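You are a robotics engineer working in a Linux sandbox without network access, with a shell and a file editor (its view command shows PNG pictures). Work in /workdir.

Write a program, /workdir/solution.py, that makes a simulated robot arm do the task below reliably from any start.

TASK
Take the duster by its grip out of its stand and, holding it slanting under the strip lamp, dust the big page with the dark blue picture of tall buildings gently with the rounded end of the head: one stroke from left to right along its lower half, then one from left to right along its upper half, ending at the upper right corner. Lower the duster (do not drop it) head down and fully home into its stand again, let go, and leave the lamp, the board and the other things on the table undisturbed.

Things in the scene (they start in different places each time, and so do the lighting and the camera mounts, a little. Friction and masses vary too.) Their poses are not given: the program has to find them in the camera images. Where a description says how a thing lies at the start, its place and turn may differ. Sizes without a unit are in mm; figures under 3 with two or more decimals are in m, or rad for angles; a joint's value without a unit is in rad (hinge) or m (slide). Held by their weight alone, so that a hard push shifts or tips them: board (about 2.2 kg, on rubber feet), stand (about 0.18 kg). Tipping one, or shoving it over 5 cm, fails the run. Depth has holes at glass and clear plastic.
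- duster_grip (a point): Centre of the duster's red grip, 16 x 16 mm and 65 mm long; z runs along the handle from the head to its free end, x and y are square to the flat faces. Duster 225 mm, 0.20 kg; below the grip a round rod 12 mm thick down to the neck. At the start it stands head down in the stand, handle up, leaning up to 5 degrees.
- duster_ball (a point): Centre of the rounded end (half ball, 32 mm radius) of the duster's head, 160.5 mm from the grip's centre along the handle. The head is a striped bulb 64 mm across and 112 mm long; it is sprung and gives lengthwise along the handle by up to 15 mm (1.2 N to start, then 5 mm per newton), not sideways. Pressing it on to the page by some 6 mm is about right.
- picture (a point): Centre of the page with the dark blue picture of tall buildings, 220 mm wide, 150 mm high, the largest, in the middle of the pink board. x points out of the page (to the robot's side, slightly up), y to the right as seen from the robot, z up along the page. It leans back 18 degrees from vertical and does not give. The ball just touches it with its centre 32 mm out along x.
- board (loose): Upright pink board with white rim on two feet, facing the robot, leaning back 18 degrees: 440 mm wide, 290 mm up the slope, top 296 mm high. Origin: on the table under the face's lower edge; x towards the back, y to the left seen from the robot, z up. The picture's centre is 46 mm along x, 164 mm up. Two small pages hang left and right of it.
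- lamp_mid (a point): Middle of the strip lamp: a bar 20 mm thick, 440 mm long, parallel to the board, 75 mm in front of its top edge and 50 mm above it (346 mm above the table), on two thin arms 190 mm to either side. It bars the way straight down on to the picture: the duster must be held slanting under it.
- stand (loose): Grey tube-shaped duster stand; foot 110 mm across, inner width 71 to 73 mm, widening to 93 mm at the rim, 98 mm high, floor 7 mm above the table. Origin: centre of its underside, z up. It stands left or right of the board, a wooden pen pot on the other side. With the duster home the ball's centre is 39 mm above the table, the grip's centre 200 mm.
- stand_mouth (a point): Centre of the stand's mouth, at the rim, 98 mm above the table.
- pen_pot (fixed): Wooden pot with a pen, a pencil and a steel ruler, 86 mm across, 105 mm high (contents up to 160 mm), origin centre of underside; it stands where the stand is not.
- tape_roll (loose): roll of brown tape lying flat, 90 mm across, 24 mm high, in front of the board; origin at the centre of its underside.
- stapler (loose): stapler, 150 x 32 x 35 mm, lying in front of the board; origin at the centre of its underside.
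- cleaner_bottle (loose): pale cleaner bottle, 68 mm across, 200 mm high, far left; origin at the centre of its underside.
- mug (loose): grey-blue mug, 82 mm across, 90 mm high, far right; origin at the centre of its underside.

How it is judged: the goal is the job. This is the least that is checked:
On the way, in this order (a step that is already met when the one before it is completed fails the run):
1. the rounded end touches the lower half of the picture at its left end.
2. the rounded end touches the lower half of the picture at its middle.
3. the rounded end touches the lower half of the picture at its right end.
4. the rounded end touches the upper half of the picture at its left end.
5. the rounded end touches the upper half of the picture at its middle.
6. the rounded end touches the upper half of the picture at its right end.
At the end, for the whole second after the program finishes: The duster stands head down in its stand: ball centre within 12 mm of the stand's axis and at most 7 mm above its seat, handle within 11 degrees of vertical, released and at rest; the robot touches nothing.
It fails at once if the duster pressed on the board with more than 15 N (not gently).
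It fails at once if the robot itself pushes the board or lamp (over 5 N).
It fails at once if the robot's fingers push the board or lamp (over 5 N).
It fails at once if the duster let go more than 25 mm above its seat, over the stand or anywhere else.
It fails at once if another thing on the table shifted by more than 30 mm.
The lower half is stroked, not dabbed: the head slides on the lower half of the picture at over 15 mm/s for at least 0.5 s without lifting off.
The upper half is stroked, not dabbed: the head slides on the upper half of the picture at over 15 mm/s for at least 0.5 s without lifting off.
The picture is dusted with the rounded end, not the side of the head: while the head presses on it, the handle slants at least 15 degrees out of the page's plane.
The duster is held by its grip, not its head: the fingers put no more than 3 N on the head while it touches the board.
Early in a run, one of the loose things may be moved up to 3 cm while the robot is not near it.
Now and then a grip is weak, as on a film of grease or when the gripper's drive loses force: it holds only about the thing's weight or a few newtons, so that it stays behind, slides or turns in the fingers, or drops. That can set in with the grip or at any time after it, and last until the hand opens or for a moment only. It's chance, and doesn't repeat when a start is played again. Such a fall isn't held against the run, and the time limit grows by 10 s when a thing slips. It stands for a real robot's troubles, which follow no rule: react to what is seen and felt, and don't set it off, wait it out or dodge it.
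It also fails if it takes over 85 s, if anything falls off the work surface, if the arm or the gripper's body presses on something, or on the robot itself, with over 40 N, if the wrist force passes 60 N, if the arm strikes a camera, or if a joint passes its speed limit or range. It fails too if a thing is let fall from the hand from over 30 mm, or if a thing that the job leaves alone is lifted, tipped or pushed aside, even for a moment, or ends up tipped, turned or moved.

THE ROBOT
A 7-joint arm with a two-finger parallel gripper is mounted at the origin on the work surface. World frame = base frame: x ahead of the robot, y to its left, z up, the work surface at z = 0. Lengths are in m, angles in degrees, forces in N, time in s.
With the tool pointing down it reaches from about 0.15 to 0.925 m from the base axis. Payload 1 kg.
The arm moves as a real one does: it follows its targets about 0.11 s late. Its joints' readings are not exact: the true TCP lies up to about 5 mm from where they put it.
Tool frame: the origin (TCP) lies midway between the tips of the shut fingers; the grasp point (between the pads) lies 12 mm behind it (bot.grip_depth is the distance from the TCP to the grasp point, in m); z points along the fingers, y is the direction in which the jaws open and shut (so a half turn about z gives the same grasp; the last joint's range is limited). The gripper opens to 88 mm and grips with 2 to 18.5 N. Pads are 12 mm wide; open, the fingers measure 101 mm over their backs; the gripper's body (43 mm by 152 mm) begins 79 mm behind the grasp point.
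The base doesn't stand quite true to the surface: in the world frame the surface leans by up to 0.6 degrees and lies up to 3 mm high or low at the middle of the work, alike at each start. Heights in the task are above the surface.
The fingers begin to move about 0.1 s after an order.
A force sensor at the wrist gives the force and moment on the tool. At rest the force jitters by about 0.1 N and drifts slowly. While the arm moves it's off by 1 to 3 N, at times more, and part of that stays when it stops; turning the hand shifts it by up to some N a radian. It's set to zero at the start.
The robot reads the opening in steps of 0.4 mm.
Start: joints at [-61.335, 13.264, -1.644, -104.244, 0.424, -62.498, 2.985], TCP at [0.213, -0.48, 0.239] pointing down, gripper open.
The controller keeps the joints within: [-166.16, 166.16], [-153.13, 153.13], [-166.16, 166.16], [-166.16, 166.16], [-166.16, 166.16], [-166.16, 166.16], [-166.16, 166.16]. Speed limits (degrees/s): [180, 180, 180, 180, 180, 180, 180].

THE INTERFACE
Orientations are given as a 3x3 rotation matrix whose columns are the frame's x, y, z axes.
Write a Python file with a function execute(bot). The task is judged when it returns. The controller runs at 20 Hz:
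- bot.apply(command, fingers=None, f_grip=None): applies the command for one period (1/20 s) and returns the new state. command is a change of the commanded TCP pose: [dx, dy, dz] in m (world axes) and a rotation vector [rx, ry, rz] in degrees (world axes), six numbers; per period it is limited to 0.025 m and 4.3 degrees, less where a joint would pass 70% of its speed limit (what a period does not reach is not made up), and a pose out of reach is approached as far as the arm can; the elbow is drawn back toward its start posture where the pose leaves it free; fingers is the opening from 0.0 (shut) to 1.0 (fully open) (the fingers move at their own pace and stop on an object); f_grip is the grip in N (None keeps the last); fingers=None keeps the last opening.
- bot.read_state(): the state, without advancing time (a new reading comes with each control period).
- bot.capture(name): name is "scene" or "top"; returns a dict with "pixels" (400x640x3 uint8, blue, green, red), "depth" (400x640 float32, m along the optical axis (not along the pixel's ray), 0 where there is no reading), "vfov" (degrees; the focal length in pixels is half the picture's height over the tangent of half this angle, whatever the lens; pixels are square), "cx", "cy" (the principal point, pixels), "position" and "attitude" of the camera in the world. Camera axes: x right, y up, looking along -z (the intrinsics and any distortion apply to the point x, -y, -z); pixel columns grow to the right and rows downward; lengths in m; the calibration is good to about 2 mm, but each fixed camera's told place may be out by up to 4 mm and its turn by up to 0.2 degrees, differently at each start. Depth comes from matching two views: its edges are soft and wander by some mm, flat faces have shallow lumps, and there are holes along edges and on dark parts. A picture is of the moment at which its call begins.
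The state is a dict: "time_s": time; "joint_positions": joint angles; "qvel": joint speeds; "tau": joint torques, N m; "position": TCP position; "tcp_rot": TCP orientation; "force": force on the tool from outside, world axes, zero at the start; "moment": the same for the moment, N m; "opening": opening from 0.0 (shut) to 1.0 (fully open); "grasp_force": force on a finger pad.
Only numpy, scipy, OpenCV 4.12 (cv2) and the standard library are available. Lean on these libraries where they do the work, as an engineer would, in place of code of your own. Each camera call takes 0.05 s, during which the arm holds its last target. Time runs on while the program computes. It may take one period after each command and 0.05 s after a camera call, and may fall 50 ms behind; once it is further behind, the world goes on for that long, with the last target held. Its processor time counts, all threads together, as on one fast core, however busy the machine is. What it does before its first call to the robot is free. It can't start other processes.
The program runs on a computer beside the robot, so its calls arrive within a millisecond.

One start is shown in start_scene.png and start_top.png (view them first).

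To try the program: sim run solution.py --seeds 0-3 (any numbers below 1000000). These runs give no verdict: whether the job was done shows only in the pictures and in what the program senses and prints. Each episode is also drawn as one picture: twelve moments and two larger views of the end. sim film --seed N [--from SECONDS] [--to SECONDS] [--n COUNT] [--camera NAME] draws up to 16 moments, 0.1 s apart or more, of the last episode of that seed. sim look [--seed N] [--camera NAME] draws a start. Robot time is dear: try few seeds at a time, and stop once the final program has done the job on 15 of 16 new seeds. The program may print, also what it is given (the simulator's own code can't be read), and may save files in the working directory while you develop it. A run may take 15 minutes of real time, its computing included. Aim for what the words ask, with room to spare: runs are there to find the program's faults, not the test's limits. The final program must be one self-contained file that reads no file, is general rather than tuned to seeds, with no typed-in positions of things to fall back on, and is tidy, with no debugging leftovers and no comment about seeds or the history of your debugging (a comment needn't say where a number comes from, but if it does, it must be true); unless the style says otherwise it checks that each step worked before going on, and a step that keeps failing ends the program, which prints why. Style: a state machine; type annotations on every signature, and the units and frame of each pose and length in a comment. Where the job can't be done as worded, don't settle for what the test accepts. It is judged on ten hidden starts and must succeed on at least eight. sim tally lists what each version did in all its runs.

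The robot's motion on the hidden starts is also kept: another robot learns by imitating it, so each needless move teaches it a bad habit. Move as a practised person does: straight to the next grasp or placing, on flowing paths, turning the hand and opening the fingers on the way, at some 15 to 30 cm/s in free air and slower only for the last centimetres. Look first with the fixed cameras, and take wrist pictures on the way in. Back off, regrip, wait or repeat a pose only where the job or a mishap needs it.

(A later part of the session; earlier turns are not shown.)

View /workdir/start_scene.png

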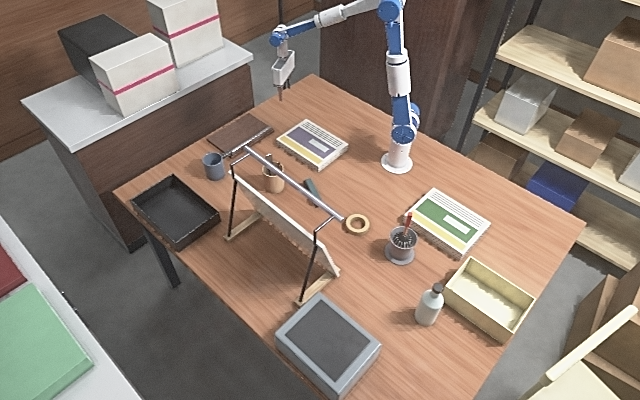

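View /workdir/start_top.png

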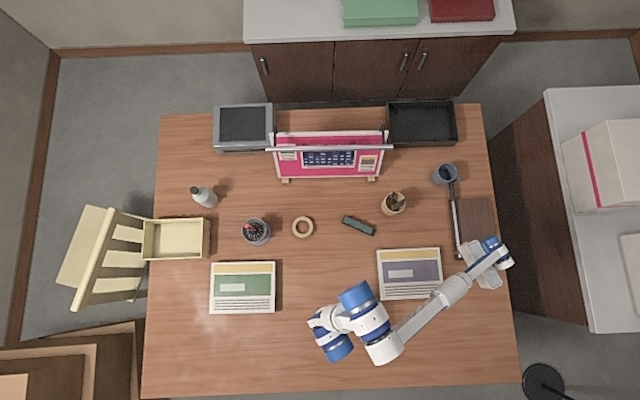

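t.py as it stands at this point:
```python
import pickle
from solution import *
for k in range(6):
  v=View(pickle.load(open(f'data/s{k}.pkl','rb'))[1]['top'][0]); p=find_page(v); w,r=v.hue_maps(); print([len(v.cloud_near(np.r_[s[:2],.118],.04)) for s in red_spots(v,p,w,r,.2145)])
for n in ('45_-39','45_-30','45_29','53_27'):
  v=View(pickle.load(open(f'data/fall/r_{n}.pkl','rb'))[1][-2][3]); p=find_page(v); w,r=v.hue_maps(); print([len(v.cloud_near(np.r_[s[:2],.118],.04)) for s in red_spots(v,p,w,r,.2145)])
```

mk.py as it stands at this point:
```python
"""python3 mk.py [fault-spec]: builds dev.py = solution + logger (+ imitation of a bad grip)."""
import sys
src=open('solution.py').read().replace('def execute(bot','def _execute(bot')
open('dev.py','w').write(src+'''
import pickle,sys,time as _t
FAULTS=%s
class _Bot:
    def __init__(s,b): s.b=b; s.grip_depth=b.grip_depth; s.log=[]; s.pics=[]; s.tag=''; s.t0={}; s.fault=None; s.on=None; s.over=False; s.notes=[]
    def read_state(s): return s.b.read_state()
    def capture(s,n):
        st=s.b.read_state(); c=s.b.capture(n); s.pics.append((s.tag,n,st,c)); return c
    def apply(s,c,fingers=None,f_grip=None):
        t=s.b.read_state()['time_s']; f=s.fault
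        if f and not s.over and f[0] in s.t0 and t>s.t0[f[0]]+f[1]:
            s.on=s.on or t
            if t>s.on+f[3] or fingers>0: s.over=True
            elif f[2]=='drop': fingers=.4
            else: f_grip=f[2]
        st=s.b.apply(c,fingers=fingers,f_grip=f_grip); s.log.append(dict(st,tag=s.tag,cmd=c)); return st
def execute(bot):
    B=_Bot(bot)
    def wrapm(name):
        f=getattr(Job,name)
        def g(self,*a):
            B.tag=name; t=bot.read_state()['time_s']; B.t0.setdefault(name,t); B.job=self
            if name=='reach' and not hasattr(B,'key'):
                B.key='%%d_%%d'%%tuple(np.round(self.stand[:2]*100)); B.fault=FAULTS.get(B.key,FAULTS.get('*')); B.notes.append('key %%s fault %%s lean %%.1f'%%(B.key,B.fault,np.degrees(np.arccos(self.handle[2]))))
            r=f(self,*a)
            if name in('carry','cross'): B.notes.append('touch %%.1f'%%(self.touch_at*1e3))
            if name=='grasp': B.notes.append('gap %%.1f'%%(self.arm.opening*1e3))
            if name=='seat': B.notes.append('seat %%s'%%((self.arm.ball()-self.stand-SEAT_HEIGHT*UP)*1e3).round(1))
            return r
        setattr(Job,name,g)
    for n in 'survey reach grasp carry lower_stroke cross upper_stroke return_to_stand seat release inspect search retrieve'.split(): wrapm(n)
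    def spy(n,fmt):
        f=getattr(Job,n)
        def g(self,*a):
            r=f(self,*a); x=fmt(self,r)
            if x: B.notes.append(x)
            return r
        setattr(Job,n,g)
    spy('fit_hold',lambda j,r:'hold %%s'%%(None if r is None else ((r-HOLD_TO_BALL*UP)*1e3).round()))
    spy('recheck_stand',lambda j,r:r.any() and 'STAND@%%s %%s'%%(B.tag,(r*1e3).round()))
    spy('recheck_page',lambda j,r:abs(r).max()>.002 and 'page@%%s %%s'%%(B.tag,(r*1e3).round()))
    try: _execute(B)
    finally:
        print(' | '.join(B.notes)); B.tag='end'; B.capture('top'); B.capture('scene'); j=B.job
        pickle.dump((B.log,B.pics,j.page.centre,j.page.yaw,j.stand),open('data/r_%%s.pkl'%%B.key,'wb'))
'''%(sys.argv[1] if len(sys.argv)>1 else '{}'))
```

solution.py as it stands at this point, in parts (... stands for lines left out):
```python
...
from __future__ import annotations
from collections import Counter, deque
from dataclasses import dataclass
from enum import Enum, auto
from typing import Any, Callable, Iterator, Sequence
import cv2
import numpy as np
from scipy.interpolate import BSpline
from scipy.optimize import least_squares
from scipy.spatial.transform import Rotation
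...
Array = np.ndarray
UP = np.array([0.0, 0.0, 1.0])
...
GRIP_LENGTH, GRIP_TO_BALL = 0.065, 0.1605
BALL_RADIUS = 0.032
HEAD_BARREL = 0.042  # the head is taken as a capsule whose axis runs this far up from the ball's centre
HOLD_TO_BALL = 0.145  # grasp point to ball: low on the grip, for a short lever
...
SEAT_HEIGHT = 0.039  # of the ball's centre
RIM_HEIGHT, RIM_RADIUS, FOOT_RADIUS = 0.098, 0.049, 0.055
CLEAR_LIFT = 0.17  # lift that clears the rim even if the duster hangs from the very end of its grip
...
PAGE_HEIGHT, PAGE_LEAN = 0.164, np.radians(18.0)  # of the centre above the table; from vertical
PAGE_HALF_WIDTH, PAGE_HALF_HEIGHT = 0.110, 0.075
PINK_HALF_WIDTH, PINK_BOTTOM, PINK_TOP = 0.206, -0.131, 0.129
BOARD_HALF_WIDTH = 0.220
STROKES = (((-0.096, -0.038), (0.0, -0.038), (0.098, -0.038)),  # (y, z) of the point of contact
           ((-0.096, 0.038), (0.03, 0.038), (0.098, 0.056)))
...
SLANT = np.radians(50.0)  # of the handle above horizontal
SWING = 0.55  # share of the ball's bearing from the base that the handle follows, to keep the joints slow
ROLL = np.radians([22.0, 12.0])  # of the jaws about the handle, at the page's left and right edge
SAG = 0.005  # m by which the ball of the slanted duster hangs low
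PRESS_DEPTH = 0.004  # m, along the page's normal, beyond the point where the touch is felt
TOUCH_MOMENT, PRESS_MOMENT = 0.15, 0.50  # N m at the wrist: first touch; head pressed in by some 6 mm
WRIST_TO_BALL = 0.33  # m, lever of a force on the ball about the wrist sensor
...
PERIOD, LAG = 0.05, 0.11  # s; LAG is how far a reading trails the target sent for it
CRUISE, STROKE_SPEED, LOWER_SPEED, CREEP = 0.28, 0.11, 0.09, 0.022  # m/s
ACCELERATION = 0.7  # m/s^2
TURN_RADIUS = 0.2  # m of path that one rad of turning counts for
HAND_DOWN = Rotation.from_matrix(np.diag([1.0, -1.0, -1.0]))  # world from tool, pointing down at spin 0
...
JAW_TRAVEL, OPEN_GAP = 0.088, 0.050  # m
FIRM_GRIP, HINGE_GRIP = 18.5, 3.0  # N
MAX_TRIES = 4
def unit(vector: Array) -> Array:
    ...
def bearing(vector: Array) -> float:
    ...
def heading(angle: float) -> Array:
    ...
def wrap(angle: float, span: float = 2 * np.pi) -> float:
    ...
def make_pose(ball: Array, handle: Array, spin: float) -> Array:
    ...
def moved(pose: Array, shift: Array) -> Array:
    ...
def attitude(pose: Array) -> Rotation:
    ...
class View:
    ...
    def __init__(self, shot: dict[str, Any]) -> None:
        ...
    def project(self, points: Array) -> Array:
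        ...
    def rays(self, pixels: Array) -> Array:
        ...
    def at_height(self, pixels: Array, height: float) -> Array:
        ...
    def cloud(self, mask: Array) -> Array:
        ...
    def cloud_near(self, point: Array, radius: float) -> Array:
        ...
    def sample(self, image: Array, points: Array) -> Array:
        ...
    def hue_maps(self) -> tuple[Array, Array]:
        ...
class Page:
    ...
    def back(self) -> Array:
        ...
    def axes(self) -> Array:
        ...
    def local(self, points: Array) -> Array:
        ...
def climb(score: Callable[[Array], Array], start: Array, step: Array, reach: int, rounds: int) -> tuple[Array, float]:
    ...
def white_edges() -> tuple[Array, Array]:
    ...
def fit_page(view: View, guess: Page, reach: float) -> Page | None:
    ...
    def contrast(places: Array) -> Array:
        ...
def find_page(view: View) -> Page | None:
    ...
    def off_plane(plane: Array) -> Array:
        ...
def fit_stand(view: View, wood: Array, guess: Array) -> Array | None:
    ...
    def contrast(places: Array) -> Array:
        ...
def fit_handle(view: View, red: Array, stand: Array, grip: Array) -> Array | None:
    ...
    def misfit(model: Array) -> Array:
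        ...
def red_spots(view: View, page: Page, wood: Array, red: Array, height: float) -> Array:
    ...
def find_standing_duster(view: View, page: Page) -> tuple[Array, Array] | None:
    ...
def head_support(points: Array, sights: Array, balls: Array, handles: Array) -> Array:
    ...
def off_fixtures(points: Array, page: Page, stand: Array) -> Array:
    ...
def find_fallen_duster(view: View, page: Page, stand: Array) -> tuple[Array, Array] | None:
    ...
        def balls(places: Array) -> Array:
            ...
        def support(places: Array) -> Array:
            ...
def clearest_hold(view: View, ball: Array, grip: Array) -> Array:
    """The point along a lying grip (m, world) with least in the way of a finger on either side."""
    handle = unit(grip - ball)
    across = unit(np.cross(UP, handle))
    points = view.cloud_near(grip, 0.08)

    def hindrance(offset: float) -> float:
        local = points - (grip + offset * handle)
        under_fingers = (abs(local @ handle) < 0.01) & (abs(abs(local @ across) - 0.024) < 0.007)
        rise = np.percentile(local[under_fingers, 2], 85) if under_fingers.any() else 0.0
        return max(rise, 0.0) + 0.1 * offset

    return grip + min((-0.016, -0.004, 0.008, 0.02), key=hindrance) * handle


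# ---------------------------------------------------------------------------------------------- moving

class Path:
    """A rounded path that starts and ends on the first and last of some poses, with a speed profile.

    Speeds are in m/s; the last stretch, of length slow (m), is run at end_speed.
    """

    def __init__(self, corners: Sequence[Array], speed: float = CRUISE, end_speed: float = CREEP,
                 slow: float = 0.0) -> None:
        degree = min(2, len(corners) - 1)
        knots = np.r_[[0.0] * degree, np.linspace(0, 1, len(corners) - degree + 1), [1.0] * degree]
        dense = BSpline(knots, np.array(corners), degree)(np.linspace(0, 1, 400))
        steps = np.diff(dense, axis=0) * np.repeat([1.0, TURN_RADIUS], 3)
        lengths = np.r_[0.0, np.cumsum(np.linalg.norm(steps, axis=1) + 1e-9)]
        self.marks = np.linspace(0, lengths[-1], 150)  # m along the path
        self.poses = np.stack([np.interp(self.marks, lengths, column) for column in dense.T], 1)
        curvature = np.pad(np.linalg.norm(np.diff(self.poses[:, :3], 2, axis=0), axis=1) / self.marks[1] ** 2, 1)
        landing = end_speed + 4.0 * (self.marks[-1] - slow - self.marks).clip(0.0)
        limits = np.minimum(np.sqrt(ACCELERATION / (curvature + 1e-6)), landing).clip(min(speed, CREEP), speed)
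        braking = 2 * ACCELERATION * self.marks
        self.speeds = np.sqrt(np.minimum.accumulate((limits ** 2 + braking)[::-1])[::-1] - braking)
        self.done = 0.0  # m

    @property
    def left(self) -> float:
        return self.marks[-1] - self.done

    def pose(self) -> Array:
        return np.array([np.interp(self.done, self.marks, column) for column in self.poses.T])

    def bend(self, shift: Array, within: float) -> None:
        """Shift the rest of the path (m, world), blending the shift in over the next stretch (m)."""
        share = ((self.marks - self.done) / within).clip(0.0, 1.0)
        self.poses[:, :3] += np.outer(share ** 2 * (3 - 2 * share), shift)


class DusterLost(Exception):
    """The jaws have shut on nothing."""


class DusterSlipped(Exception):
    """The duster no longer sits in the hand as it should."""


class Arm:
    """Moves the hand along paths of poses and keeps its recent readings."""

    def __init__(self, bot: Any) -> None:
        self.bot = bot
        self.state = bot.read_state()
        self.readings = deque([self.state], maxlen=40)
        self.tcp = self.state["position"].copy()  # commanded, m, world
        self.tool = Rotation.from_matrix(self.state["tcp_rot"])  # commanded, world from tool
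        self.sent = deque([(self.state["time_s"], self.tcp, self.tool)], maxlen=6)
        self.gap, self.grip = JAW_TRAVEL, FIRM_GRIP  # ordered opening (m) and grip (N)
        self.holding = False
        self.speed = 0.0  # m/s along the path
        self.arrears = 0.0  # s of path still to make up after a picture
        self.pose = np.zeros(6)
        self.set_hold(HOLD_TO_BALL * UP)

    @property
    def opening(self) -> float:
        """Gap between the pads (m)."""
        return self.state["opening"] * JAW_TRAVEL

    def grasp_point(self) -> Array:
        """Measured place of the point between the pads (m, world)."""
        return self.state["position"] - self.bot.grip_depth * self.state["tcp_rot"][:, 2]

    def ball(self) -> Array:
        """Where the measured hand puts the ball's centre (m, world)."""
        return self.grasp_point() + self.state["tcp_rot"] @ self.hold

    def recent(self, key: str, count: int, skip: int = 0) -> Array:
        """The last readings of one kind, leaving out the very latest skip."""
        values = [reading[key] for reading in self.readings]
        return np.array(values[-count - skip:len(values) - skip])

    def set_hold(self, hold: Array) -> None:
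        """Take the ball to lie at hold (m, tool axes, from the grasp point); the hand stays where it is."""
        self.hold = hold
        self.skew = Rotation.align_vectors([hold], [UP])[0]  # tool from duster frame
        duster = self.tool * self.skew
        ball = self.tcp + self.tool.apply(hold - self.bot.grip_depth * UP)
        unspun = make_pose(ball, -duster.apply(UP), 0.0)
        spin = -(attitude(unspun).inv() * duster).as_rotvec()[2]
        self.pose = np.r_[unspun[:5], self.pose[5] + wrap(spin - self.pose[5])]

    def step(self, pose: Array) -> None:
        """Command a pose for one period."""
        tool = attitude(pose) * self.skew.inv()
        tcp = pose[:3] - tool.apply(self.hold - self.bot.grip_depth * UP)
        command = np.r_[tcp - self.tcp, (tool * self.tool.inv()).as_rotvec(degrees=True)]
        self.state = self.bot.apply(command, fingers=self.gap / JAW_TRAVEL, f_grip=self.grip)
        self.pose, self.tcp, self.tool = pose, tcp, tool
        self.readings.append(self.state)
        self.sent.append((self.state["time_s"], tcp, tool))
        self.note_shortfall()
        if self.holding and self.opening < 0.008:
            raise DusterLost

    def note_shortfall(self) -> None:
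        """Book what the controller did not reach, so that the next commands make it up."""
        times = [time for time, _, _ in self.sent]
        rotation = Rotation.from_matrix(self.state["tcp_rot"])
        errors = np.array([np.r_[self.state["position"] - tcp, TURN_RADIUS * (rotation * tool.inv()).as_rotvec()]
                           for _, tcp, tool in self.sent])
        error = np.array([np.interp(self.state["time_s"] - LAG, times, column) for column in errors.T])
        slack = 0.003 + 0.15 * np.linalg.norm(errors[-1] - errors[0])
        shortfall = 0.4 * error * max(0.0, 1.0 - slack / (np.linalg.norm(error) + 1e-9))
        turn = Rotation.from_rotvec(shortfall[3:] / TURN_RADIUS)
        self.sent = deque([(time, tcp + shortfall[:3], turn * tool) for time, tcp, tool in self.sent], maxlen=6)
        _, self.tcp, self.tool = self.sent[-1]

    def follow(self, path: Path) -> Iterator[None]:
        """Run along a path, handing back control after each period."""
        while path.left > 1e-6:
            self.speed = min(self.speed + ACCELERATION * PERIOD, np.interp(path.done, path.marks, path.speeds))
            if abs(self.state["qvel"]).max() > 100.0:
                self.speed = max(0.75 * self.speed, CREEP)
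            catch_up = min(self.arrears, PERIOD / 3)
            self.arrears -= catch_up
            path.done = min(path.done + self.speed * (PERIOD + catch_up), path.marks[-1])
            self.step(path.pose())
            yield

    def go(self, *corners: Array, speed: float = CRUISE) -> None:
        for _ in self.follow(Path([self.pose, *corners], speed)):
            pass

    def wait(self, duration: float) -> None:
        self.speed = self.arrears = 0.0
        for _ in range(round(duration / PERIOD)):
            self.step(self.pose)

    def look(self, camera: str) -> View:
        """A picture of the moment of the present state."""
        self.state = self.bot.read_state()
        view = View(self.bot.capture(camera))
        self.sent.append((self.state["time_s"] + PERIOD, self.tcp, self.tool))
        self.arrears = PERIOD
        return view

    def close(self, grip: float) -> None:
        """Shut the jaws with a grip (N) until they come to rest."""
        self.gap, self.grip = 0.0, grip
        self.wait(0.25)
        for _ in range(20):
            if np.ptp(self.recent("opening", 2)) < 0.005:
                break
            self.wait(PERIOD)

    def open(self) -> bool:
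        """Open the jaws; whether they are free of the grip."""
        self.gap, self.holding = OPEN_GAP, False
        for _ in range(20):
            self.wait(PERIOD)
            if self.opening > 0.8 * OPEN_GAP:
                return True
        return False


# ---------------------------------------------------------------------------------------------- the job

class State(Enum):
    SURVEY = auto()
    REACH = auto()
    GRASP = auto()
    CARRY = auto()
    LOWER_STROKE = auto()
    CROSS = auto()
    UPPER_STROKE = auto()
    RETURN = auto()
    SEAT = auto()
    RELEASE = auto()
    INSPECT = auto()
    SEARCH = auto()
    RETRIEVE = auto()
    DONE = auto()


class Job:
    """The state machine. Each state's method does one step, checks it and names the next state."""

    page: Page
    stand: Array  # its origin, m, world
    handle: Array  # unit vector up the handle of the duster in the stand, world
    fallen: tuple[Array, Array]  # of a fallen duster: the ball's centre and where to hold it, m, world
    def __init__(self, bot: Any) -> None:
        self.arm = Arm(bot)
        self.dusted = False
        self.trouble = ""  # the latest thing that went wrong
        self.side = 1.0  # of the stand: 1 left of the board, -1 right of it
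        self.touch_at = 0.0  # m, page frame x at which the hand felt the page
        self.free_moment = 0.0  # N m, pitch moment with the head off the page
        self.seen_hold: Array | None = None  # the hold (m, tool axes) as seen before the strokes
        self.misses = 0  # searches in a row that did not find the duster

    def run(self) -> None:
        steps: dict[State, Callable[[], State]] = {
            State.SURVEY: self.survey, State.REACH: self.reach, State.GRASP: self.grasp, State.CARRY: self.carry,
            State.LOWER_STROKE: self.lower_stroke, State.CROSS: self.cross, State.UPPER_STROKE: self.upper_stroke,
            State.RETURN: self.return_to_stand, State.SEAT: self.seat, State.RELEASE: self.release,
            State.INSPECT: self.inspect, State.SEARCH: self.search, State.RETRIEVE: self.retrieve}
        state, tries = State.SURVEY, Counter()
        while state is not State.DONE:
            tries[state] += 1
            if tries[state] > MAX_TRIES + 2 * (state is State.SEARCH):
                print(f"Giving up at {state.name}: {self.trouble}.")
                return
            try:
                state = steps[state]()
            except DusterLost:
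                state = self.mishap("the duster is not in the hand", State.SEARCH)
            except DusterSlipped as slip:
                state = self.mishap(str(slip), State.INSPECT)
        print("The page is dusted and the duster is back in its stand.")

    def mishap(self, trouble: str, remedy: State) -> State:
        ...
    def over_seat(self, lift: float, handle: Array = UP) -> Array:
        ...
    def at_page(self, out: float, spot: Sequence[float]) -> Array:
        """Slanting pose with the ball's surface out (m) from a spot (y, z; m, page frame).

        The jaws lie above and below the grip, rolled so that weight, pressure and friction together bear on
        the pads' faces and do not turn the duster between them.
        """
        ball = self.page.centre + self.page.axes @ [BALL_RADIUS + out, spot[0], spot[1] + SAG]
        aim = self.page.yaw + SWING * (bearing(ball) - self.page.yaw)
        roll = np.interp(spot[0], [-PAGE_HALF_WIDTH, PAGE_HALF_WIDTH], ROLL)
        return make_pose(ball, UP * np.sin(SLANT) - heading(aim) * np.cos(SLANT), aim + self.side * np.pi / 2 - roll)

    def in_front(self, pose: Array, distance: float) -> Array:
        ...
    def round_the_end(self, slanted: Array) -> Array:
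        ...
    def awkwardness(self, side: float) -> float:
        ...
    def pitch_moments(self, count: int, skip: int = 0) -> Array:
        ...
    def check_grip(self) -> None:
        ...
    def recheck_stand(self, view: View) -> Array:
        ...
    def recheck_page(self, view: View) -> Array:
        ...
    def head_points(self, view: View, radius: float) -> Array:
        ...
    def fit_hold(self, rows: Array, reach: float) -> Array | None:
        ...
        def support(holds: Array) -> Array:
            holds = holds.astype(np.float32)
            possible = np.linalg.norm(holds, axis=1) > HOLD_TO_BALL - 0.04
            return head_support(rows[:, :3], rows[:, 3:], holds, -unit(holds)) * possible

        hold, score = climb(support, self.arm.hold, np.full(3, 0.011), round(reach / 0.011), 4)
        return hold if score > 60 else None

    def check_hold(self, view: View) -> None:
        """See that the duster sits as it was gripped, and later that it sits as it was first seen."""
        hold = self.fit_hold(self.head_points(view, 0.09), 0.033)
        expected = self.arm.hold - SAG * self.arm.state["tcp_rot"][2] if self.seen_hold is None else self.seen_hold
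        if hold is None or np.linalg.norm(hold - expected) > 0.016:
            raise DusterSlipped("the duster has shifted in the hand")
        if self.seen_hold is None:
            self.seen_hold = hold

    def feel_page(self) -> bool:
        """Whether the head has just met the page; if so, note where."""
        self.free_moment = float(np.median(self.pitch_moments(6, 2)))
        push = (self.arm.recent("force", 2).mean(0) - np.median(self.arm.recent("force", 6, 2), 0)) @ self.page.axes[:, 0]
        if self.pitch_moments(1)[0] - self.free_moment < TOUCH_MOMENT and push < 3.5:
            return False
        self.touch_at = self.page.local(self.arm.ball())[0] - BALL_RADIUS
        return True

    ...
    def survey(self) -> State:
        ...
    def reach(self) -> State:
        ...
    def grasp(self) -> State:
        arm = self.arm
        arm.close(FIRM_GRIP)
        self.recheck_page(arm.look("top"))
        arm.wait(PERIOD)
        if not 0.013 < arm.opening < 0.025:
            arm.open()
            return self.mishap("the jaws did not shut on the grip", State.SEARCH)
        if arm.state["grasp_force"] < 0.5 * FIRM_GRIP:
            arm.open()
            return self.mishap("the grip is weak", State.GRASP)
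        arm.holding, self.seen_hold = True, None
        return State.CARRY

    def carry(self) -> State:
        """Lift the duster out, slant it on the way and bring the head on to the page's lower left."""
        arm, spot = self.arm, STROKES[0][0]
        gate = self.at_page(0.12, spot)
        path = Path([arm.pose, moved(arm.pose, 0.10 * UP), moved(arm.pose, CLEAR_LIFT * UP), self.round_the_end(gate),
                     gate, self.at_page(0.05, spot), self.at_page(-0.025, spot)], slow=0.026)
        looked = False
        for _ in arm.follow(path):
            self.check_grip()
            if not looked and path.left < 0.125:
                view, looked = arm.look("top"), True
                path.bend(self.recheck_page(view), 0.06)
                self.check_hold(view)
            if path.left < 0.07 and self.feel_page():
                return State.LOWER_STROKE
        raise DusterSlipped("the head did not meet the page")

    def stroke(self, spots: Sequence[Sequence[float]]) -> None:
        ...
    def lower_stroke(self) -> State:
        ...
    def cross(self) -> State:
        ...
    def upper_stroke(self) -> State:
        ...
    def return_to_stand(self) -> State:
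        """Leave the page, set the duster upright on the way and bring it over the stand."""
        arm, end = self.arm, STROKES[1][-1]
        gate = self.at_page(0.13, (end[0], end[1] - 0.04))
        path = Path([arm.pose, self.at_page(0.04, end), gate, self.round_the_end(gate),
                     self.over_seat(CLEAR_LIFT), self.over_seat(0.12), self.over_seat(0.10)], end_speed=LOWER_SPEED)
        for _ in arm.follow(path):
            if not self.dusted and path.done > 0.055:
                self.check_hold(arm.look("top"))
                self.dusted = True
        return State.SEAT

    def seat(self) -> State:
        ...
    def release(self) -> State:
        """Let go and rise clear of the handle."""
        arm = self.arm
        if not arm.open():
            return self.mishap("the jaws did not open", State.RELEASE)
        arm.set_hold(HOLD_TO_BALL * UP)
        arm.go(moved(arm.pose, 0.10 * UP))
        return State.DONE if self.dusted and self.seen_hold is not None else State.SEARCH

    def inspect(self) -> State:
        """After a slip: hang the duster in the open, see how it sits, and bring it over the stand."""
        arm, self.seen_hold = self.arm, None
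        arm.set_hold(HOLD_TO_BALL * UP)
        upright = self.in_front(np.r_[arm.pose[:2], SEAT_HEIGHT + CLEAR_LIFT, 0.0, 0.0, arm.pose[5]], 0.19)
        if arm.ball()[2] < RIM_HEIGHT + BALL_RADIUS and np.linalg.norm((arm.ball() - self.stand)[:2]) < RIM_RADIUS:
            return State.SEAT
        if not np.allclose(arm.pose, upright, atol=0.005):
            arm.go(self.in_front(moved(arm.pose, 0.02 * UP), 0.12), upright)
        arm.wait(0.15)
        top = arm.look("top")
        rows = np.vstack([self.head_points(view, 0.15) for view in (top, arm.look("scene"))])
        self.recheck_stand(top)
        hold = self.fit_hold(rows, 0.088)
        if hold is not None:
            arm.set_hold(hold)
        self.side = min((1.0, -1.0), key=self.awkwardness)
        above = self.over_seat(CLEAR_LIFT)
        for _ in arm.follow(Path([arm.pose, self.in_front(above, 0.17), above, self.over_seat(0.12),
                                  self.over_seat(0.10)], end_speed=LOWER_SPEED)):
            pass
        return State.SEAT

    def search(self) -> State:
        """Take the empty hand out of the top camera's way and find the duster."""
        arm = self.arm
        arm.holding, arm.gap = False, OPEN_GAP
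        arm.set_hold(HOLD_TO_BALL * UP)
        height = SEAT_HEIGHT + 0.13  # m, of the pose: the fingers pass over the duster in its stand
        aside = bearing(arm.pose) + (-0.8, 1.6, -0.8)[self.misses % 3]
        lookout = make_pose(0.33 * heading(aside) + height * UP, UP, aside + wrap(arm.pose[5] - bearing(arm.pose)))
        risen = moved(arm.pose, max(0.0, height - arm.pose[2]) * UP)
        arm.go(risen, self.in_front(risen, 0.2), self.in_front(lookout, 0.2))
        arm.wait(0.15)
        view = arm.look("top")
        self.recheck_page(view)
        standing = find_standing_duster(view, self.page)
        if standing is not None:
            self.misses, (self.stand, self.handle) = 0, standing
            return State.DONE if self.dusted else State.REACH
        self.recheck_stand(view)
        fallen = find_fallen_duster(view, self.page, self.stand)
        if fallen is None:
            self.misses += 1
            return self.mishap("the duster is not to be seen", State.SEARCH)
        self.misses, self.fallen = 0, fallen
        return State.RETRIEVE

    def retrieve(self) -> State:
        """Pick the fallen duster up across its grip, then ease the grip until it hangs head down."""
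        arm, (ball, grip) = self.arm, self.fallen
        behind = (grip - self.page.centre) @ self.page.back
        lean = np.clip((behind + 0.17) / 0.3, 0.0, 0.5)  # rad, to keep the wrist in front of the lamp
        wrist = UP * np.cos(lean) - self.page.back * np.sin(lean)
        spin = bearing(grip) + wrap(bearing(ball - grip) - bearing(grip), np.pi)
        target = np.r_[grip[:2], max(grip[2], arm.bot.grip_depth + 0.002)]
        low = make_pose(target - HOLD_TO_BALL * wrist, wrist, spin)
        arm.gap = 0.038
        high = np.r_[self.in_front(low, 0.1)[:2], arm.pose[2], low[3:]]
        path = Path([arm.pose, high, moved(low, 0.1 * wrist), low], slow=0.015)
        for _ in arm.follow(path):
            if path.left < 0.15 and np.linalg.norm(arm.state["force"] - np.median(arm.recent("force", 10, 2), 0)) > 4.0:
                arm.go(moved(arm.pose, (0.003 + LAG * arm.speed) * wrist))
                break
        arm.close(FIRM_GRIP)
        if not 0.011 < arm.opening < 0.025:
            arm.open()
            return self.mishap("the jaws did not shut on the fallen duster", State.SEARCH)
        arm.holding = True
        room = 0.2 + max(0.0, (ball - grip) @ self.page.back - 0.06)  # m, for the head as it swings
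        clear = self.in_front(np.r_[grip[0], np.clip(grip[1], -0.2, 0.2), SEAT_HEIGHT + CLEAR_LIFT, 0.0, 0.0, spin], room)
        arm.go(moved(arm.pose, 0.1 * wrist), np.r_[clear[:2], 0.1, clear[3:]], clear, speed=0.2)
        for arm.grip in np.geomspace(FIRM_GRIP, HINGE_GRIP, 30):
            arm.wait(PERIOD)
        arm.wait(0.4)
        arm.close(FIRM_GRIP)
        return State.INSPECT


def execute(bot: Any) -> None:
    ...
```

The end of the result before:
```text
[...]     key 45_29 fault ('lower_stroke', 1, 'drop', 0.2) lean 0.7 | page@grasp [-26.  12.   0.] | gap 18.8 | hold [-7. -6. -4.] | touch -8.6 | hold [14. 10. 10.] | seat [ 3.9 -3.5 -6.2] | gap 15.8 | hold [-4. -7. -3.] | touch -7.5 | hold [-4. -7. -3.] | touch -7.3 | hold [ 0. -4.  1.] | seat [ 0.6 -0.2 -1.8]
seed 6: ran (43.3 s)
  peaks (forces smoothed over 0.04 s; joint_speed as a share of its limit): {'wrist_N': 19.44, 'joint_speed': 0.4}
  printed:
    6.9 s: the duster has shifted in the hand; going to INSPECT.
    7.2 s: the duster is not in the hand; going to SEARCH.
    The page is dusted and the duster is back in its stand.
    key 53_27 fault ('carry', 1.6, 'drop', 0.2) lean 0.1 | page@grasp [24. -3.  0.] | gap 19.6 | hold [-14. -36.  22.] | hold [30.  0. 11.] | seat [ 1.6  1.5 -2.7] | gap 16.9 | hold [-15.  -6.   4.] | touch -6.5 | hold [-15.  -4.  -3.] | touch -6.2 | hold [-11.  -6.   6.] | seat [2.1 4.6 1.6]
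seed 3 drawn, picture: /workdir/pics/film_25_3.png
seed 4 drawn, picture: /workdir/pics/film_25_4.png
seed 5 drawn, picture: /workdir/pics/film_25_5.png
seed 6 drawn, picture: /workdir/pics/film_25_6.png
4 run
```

```bash
cd /workdir; sim film --seed 3 --from 15 --to 19 --n 8 --camera scene; cat > t.py <<'E'
import pickle
from solution import *
np.set_printoptions(precision=3,suppress=True,linewidth=150)
for n in ('45_-39','45_29','53_27'):
  log,pics,c,yaw,st=pickle.load(open(f'data/r_{n}.pkl','rb')); pg=Page(c,yaw)
  v=View([p for p in pics if p[0]=='search'][0][3]); print(n,c,st,find_fallen_duster(v,pg,st))
  L=[l for l in log if l['tag']=='retrieve'][:130]; i=np.argmax([np.linalg.norm(l['force']) for l in L])
  for l in L[i-5:i+8]: print(round(l['time_s'],2),l['position'],l['tcp_rot'][:,2],l['force'],l['moment'],round(l['opening']*88))
E
python3 t.py
```

View /workdir/pics/film_25_3.png

```text
picture: /workdir/pics/part_0_3.png
45_-39 [ 0.573 -0.021  0.164] [ 0.445 -0.399  0.   ] (array([ 0.458, -0.182,  0.036]), array([ 0.527, -0.316,  0.014]))
17.15 [ 0.502 -0.317  0.082] [ 0.389  0.005 -0.921] [ 0.334  0.958 -1.248] [-0.004  0.125 -0.   ] 38
17.2 [ 0.506 -0.317  0.069] [ 0.388  0.006 -0.922] [ 0.682  0.353 -0.788] [ 0.006  0.122 -0.009] 38
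17.25 [ 0.51  -0.316  0.058] [ 0.386  0.007 -0.922] [ 0.225 -1.292 -2.063] [-0.004  0.139  0.005] 38
17.3 [ 0.513 -0.316  0.049] [ 0.386  0.008 -0.923] [ 0.343 -0.57  -1.57 ] [-0.     0.124 -0.001] 38
17.35 [ 0.516 -0.316  0.041] [ 0.386  0.008 -0.923] [ 0.162 -0.544 -0.487] [-0.003  0.132  0.007] 38
17.4 [ 0.52  -0.318  0.039] [ 0.39   0.005 -0.921] [-9.643  8.798 39.914] [ 0.028  1.026 -0.195] 38
17.45 [ 0.525 -0.32   0.039] [ 0.397 -0.002 -0.918] [-9.36   7.574 40.075] [-0.138  0.988 -0.239] 38
17.5 [ 0.527 -0.321  0.04 ] [ 0.4   -0.004 -0.916] [-7.907  6.255 33.277] [-0.119  0.841 -0.188] 38
17.55 [ 0.527 -0.321  0.04 ] [ 0.4   -0.004 -0.917] [-4.832  4.814 27.314] [-0.12   0.499 -0.101] 38
17.6 [ 0.526 -0.321  0.04 ] [ 0.4   -0.004 -0.917] [-1.213  2.581 23.536] [-0.315  0.143 -0.019] 38
17.65 [ 0.526 -0.321  0.04 ] [ 0.399 -0.004 -0.917] [ 2.078  0.249 19.178] [-0.421 -0.177  0.039] 38
17.7 [ 0.526 -0.32   0.04 ] [ 0.399 -0.003 -0.917] [ 4.565 -0.343 16.403] [-0.465 -0.393  0.103] 38
17.75 [ 0.525 -0.32   0.04 ] [ 0.398 -0.002 -0.917] [ 4.917 -0.78  16.704] [-0.475 -0.465  0.108] 38
45_29 [ 0.616 -0.015  0.164] [0.443 0.292 0.   ] (array([ 0.523, -0.094,  0.033]), array([ 0.415, -0.184,  0.042]))
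14.75 [ 0.416 -0.185  0.043] [ 0.002  0.001 -1.   ] [-0.255 -1.242  0.247] [-0.09   0.028  0.06 ] 38
14.8 [ 0.416 -0.185  0.042] [ 0.002  0.001 -1.   ] [-0.42  -1.811  0.188] [-0.093  0.042  0.062] 38
14.85 [ 0.416 -0.185  0.041] [ 0.002  0.001 -1.   ] [-0.322 -1.533  0.567] [-0.076  0.048  0.053] 38
14.9 [ 0.416 -0.185  0.039] [ 0.002  0.001 -1.   ] [-0.296 -1.578  0.216] [-0.074  0.04   0.054] 38
14.95 [ 0.416 -0.185  0.039] [ 0.001  0.001 -1.   ] [-1.529 -0.205 13.788] [0.449 0.489 0.071] 38
15.0 [ 0.416 -0.185  0.039] [ 0.002  0.001 -1.   ] [-2.841  0.589 18.402] [0.675 0.765 0.088] 38
15.05 [ 0.416 -0.185  0.039] [ 0.002  0.001 -1.   ] [-2.934  0.512 16.673] [0.606 0.721 0.104] 38
15.1 [ 0.416 -0.185  0.039] [ 0.002  0.001 -1.   ] [-1.504 -0.238  7.232] [0.218 0.32  0.068] 38
15.15 [ 0.416 -0.185  0.039] [ 0.002  0.001 -1.   ] [-0.279 -1.263  1.103] [-0.069  0.029  0.053] 38
15.2 [ 0.415 -0.184  0.04 ] [ 0.001  0.002 -1.   ] [-1.138 -1.293  0.25 ] [-0.086  0.055  0.066] 38
15.25 [ 0.415 -0.184  0.04 ] [-0.     0.002 -1.   ] [-1.029 -1.416  0.362] [-0.068  0.056  0.059] 38
15.3 [ 0.415 -0.184  0.04 ] [-0.001  0.002 -1.   ] [-0.741 -1.525  0.106] [-0.085  0.039  0.054] 34
15.35 [ 0.415 -0.184  0.04 ] [-0.001  0.002 -1.   ] [-0.515 -1.344 -0.064] [-0.086  0.031  0.052] 26
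53_27 [ 0.707 -0.026  0.164] [0.523 0.269 0.   ] (array([0.505, 0.042, 0.034]), array([ 0.406, -0.061,  0.039]))
11.95 [ 0.406 -0.061  0.044] [ 0.002  0.001 -1.   ] [-1.78  -1.507 -0.046] [-0.027  0.058 -0.084] 38
12.0 [ 0.406 -0.061  0.042] [ 0.002  0.001 -1.   ] [-2.231 -1.199  0.292] [-0.033  0.061 -0.076] 38
12.05 [ 0.406 -0.061  0.041] [ 0.002  0.001 -1.   ] [-2.09  -0.885  0.291] [-0.035  0.055 -0.072] 38
12.1 [ 0.406 -0.061  0.04 ] [ 0.002  0.001 -1.   ] [-2.159 -1.123  0.325] [-0.047  0.064 -0.081] 38
12.15 [ 0.406 -0.061  0.039] [ 0.002  0.001 -1.   ] [-4.121  0.198 13.797] [ 0.002  0.274 -0.093] 38
12.2 [ 0.406 -0.061  0.039] [ 0.002  0.001 -1.   ] [-6.665  0.801 20.986] [ 0.005  0.608 -0.117] 38
12.25 [ 0.406 -0.061  0.039] [ 0.002  0.001 -1.   ] [-6.139  0.067 17.552] [-0.06   0.552 -0.114] 38
12.3 [ 0.406 -0.061  0.039] [ 0.002  0.001 -1.   ] [-2.716 -1.34   4.851] [-0.142  0.161 -0.091] 38
12.35 [ 0.406 -0.061  0.04 ] [ 0.001  0.002 -1.   ] [-1.621 -1.645  0.541] [-0.041  0.061 -0.075] 38
12.4 [ 0.405 -0.061  0.04 ] [-0.001  0.002 -1.   ] [-2.176 -1.046  0.709] [-0.061  0.058 -0.076] 38
12.45 [ 0.405 -0.061  0.041] [-0.001  0.002 -1.   ] [-1.952 -1.119  0.364] [-0.054  0.048 -0.076] 38
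12.5 [ 0.405 -0.061  0.041] [-0.001  0.002 -1.   ] [-1.749 -1.094  0.478] [-0.057  0.06  -0.064] 34
12.55 [ 0.405 -0.061  0.041] [-0.002  0.002 -1.   ] [-1.541 -1.275  0.57 ] [-0.057  0.047 -0.061] 26
```

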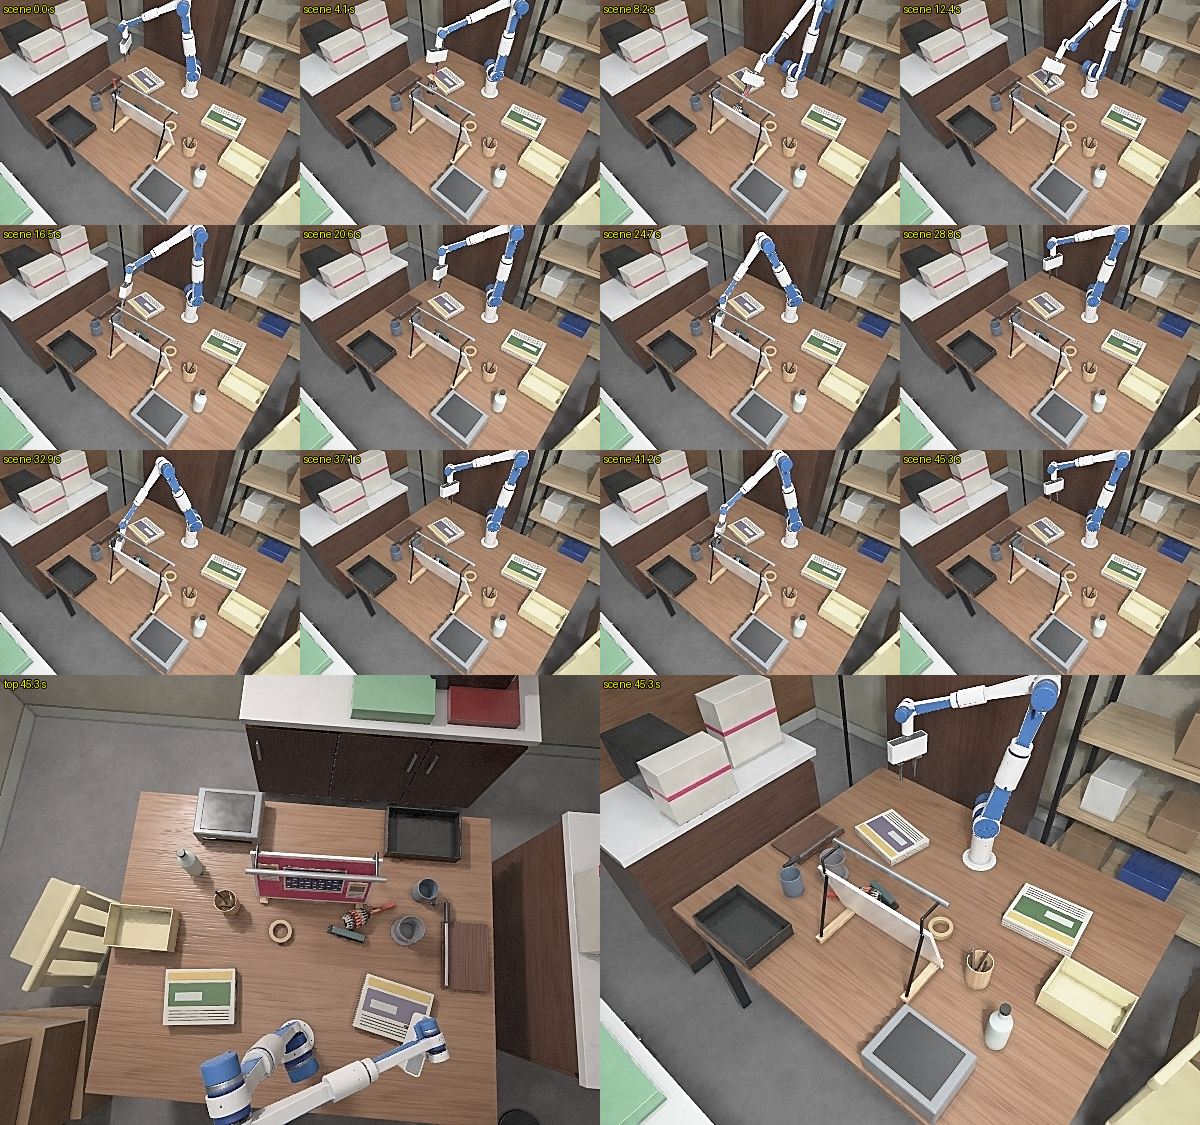

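```bash
cd /workdir; python3 - <<'E'
s=open('solution.py').read()
def rep(a,b):
    global s
    assert s.count(a)==1,a
    s=s.replace(a,b)
rep('''    return grip + min((-0.016, -0.004, 0.008, 0.02), key=hindrance) * handle
''','''    return grip + min((-0.016, -0.004, 0.008, 0.02), key=hindrance) * handle


def clearest_approach(view: View, ball: Array, grip: Array) -> Array | None:
    """Unit vector (world) from a lying grip towards the wrist, along which the hand meets nothing."""
    points = view.cloud_near(grip + 0.2 * UP, 0.3)
    points = points[(points[:, 2] > 0.045) & (points[:, 2] < 0.37)] - grip
    handle = heading(bearing(grip - ball))
    leans = [(along, across) for along in np.linspace(-0.6, 0.6, 7) for across in np.linspace(-0.4, 0.4, 5)]
    for along, across in sorted(leans, key=np.linalg.norm):
        wrist = unit(UP + along * handle + across * np.cross(UP, handle))
        jaws = unit(np.cross(wrist, handle))
        x, y, height = (points @ np.c_[np.cross(jaws, wrist), jaws, wrist]).T  # m, from the grasp point
        in_body = (height > 0.065) & (abs(x) < 0.036) & (abs(y) < 0.09)
        in_wrist = (height > 0.2) & (np.hypot(x, y) < 0.1)
        if (in_body | in_wrist).sum() < 8:
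            return wrist
    return None
''')
rep('''        self.misses, self.fallen = 0, fallen
''','''        wrist = clearest_approach(view, *fallen)
        if wrist is None:
            return self.mishap("the duster lies where the hand cannot get at it", State.FAILED)
        self.misses, self.fallen = 0, (*fallen, wrist)
''')
rep("fallen: tuple[Array, Array]  # of a fallen duster: the ball's centre and where to hold it, m, world","fallen: tuple[Array, Array, Array]  # of a fallen duster (m, world): ball, where to hold it, way to the wrist")
rep('''    DONE = auto()
''','''    DONE = auto()
    FAILED = auto()
''')
rep('''            if tries[state] > MAX_TRIES + 2 * (state is State.SEARCH):
                print(f"Giving up at {state.name}: {self.trouble}.")
''','''            if state is State.FAILED or tries[state] > MAX_TRIES * (2 if state is State.SEARCH else 1):
                print(f"Giving up: {self.trouble}.")
''')
a=s.index("        arm, (ball, grip) = self.arm, self.fallen"); b=s.index("        arm.close(FIRM_GRIP)\n        if not 0.011")
s=s[:a]+'''        arm, (ball, grip, wrist) = self.arm, self.fallen
        spin = bearing(grip) + wrap(bearing(ball - grip) - bearing(grip), np.pi)
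        target = np.r_[grip[:2], max(grip[2] + 0.002, arm.bot.grip_depth + 0.002)]
        low = make_pose(target - HOLD_TO_BALL * wrist, wrist, spin)
        arm.gap = 0.038
        high = moved(low, (arm.pose[2] - low[2]) / wrist[2] * wrist)
        arm.run(Path([arm.pose, self.in_front(high, 0.1), moved(low, 0.16 * wrist), moved(low, 0.08 * wrist)],
                     end_speed=LOWER_SPEED))
        for _ in arm.follow(Path([arm.pose, low], LOWER_SPEED, slow=0.015)):
            if np.linalg.norm(arm.state["force"] - np.median(arm.recent("force", 10, 2), 0)) > 4.0:
                arm.go(moved(arm.pose, (0.002 + LAG * arm.speed) * wrist))
                break
'''+s[b:]
rep('''    def go(self, *corners: Array, speed: float = CRUISE) -> None:
        for _ in self.follow(Path([self.pose, *corners], speed)):
            pass
''','''    def run(self, path: Path) -> None:
        for _ in self.follow(path):
            pass

    def go(self, *corners: Array, speed: float = CRUISE) -> None:
        self.run(Path([self.pose, *corners], speed))
''')
rep('''        for _ in arm.follow(Path([arm.pose, self.in_front(above, 0.17), above, self.over_seat(0.12),
                                  self.over_seat(0.10)], end_speed=LOWER_SPEED)):
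            pass
''','''        arm.run(Path([arm.pose, self.in_front(above, 0.17), above, self.over_seat(0.12), self.over_seat(0.10)],
                     end_speed=LOWER_SPEED))
''')
a=s.index("    def check_hold("); b=s.index("    def feel_page")
s=s[:a]+'''    def check_hold(self, view: View) -> Array:
        """How far the slanted duster's ball is from where it should be (m, tool axes), unless it has slipped."""
        hold = self.fit_hold(self.head_points(view, 0.09), 0.033)
        if hold is None:
            raise DusterSlipped("the head is not where the hand should hold it")
        offset = hold - self.arm.hold + SAG * self.arm.state["tcp_rot"][2]
        if self.first_offset is None:
            self.first_offset = offset
        if np.linalg.norm(self.first_offset) > 0.022 or np.linalg.norm(offset - self.first_offset) > 0.015:
            raise DusterSlipped("the duster has shifted in the hand")
        return offset

'''+s[b:]
rep("self.seen_hold: Array | None = None  # the hold (m, tool axes) as seen before the strokes",
    "self.first_offset: Array | None = None  # of the ball as seen before the strokes, m, tool axes\n        self.aim_off = 0.0  # m, page frame y, to make up for that offset")
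rep("arm.holding, self.seen_hold = True, None","arm.holding, self.first_offset, self.aim_off = True, None, 0.0")
rep('''        return State.DONE if self.dusted and self.seen_hold is not None else State.SEARCH
''','''        return State.SEARCH if self.slipped else State.DONE
''')
rep("arm, self.seen_hold = self.arm, None","arm, self.slipped = self.arm, True")
rep("arm.holding, self.first_offset, self.aim_off = True, None, 0.0","arm.holding = True\n        self.slipped, self.first_offset, self.aim_off = False, None, 0.0")
rep('''        self.dusted = False
''','''        self.dusted = False
        self.slipped = False  # since the duster was last taken from the stand
''')
rep("[BALL_RADIUS + out, spot[0], spot[1] + SAG]","[BALL_RADIUS + out, spot[0] + self.aim_off, spot[1] + SAG]")
rep('''                path.bend(self.recheck_page(view), 0.06)
                self.check_hold(view)
''','''                shift = self.recheck_page(view)
                self.aim_off = -arm.state["tcp_rot"] @ self.check_hold(view) @ self.page.axes[:, 1]
                path.bend(shift + self.aim_off * self.page.axes[:, 1], 0.06)
''')
rep('''                self.check_hold(arm.look("top"))
                self.dusted = True
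''','''                askew = self.check_hold(arm.look("top"))[0]  # m, along the pads, the one way the duster can turn
                askew -= np.clip(askew, -0.006, 0.006)  # what is beyond the camera's own error
                path.bend(-askew * attitude(path.poses[-1]).apply([1.0, 0.0, 0.0]), 0.1)
                self.dusted = True
''')
open('solution.py','w').write(s)
m=open('mk.py').read()
m=m.replace("        print(' | '.join(B.notes));","""        j=B.job; pg=j.page; lamp=[];brd=[]; E=np.c_[pg.back,-pg.axes[:,1],UP]
        for l in B.log:
            if l['time_s']<1: continue
            R=l['tcp_rot']; held=l['grasp_force']>1 and l['tag']!='retrieve'
            pts=[((0,0,z),.015) for z in(0,-.03,-.06)]+[((0,y,z),.025) for y in(-.058,0,.058) for z in(-.11,-.14)]+[((0,0,-.2),.04),((0,0,-.287),.08)]
            if held: pts+=[((0,0,z),r) for z,r in((.03,.008),(.06,.012),(.09,.032),(.1335,.032))]
            P=(l['position']+np.array([p for p,_ in pts])@R.T); r=np.array([x for _,x in pts]); Q=(P-pg.centre)@E; L=pg.local(P)
            lamp.append((np.min(np.sqrt((Q[:,0]+.032)**2+(Q[:,2]-.182)**2+(abs(Q[:,1])-.22).clip(0)**2)-r-.01),l['tag']))
            if l['tag'] not in('lower_stroke','upper_stroke','cross') and not(held and abs(L[-1,1])<.13 and -R[2,2]<.8):
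                brd.append((np.min(np.sqrt(L[:,0].clip(0)**2+(abs(L[:,1])-.22).clip(0)**2+(L[:,2]-.14).clip(0)**2)-r),l['tag']))
        B.notes.append('clear lamp %%.3f %%s board %%.3f %%s'%%(*min(lamp),*min(brd))+' qmax %%s'%%np.abs([l['joint_positions'] for l in B.log]).max(0).round())
        print(' | '.join(B.notes));""")
open('mk.py','w').write(m)
E
python3 mk.py "{'45_29':('carry',.3,2.0,99),'53_27':('lower_stroke',.6,2.5,99),'45_-39':('upper_stroke',1.5,'drop',.2),'45_-30':('return_to_stand',1.0,'drop',.2)}";  sim run dev.py --seeds 3-6
```

```text
seed 3: ran (50.35 s, 0.05 s of it while the program computed)
  peaks (forces smoothed over 0.04 s; joint_speed as a share of its limit): {'wrist_N': 21.06, 'joint_speed': 0.36}
  printed:
    11.9 s: the head did not stay on the page; going to INSPECT.
    12.2 s: the duster is not in the hand; going to SEARCH.
    The page is dusted and the duster is back in its stand.
    key 45_-39 fault ('upper_stroke', 1.5, 'drop', 0.2) lean 0.7 | page@grasp [21. -8.  0.] | gap 20.7 | hold [6. 4. 0.] | touch -4.5 | hold [6. 4. 1.] | touch -5.1 | hold [-19.   1.  19.] | seat [ 0.4 -1.2 -6.2] | page@search [-3. -1.  0.] | gap 15.8 | hold [4. 4. 3.] | touch -4.3 | hold [6. 4. 1.] | touch -3.9 | hold [ 3.  4. -3.] | seat [ 0.2 -1.  -2.1] | clear lamp -0.005 retrieve board 0.003 retrieve qmax [ 61.  50.  37. 144.  28. 102. 122.]
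seed 4: ran (33.0 s)
  peaks (forces smoothed over 0.04 s; joint_speed as a share of its limit): {'wrist_N': 3.65, 'joint_speed': 0.38}
  printed:
    13.8 s: the duster is not in the hand; going to SEARCH.
    16.1 s: the duster is not to be seen; going to SEARCH.
    18.9 s: the duster is not to be seen; going to SEARCH.
    20.6 s: the duster is not to be seen; going to SEARCH.
    22.4 s: the duster is not to be seen; going to SEARCH.
    25.2 s: the duster is not to be seen; going to SEARCH.
    27.0 s: the duster is not to be seen; going to SEARCH.
    28.8 s: the duster is not to be seen; going to SEARCH.
    31.6 s: the duster is not to be seen; going to SEARCH.
    Giving up: the duster is not to be seen.
    key 45_-30 fault ('return_to_stand', 1.0, 'drop', 0.2) lean 0.4 | page@grasp [18. -8.  0.] | gap 17.7 | hold [ 4.  7. -3.] | touch -8.4 | hold [ 0. 14. -1.] | touch -9.1 | hold [ 0. 10.  1.] | STAND@search [-5. -9.  0.] | clear lamp 0.032 return_to_stand board 0.071 grasp qmax [ 61.  26.  48. 141.  14.  76. 135.]
seed 5: ran (32.74 s, 0.09 s of it while the program computed)
  peaks (forces smoothed over 0.04 s; joint_speed as a share of its limit): {'wrist_N': 3.5, 'joint_speed': 0.3}
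  printed:
    5.5 s: the grip has gone weak; going to INSPECT.
    6.7 s: the head did not reach its seat; going to INSPECT.
    The page is dusted and the duster is back in its stand.
    key 45_29 fault ('carry', 0.3, 2.0, 99) lean 0.7 | page@grasp [-26.  12.   0.] | gap 18.8 | hold [-3. -4.  4.] | seat [ 0.5  0.  -6. ] | gap 16.2 | hold [-7. -4. -1.] | touch -5.4 | hold [-4. -7. -1.] | touch -5.3 | hold [-3. -6.  1.] | seat [ 0.5 -0.1  0.5] | clear lamp 0.034 return_to_stand board 0.110 release qmax [ 61.  24.  26. 141.  38.  77.  85.]
seed 6: ran (39.83 s, 0.07 s of it while the program computed)
  peaks (forces smoothed over 0.04 s; joint_speed as a share of its limit): {'wrist_N': 3.79, 'joint_speed': 0.52}
  printed:
    9.0 s: the head did not stay on the page; going to INSPECT.
    The page is dusted and the duster is back in its stand.
    key 53_27 fault ('lower_stroke', 0.6, 2.5, 99) lean 0.1 | page@grasp [24. -3.  0.] | gap 19.6 | hold [ 1. -8.  0.] | touch -8.9 | hold [-32.   1.  -3.] | seat [ 0.5 -0.7 -0.4] | gap 16.6 | hold [-1. -6.  0.] | touch -8.9 | hold [-4. -7. -3.] | touch -9.6 | hold [ 0. -7. -3.] | seat [ 2.1  0.8 -3. ] | clear lamp 0.032 return_to_stand board 0.037 inspect qmax [ 61.  27.  26. 132.  30.  84. 135.]
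seed 3 drawn, picture: /workdir/pics/film_29_3.png
seed 4 drawn, picture: /workdir/pics/film_29_4.png
seed 5 drawn, picture: /workdir/pics/film_29_5.png
seed 6 drawn, picture: /workdir/pics/film_29_6.png
4 run
```

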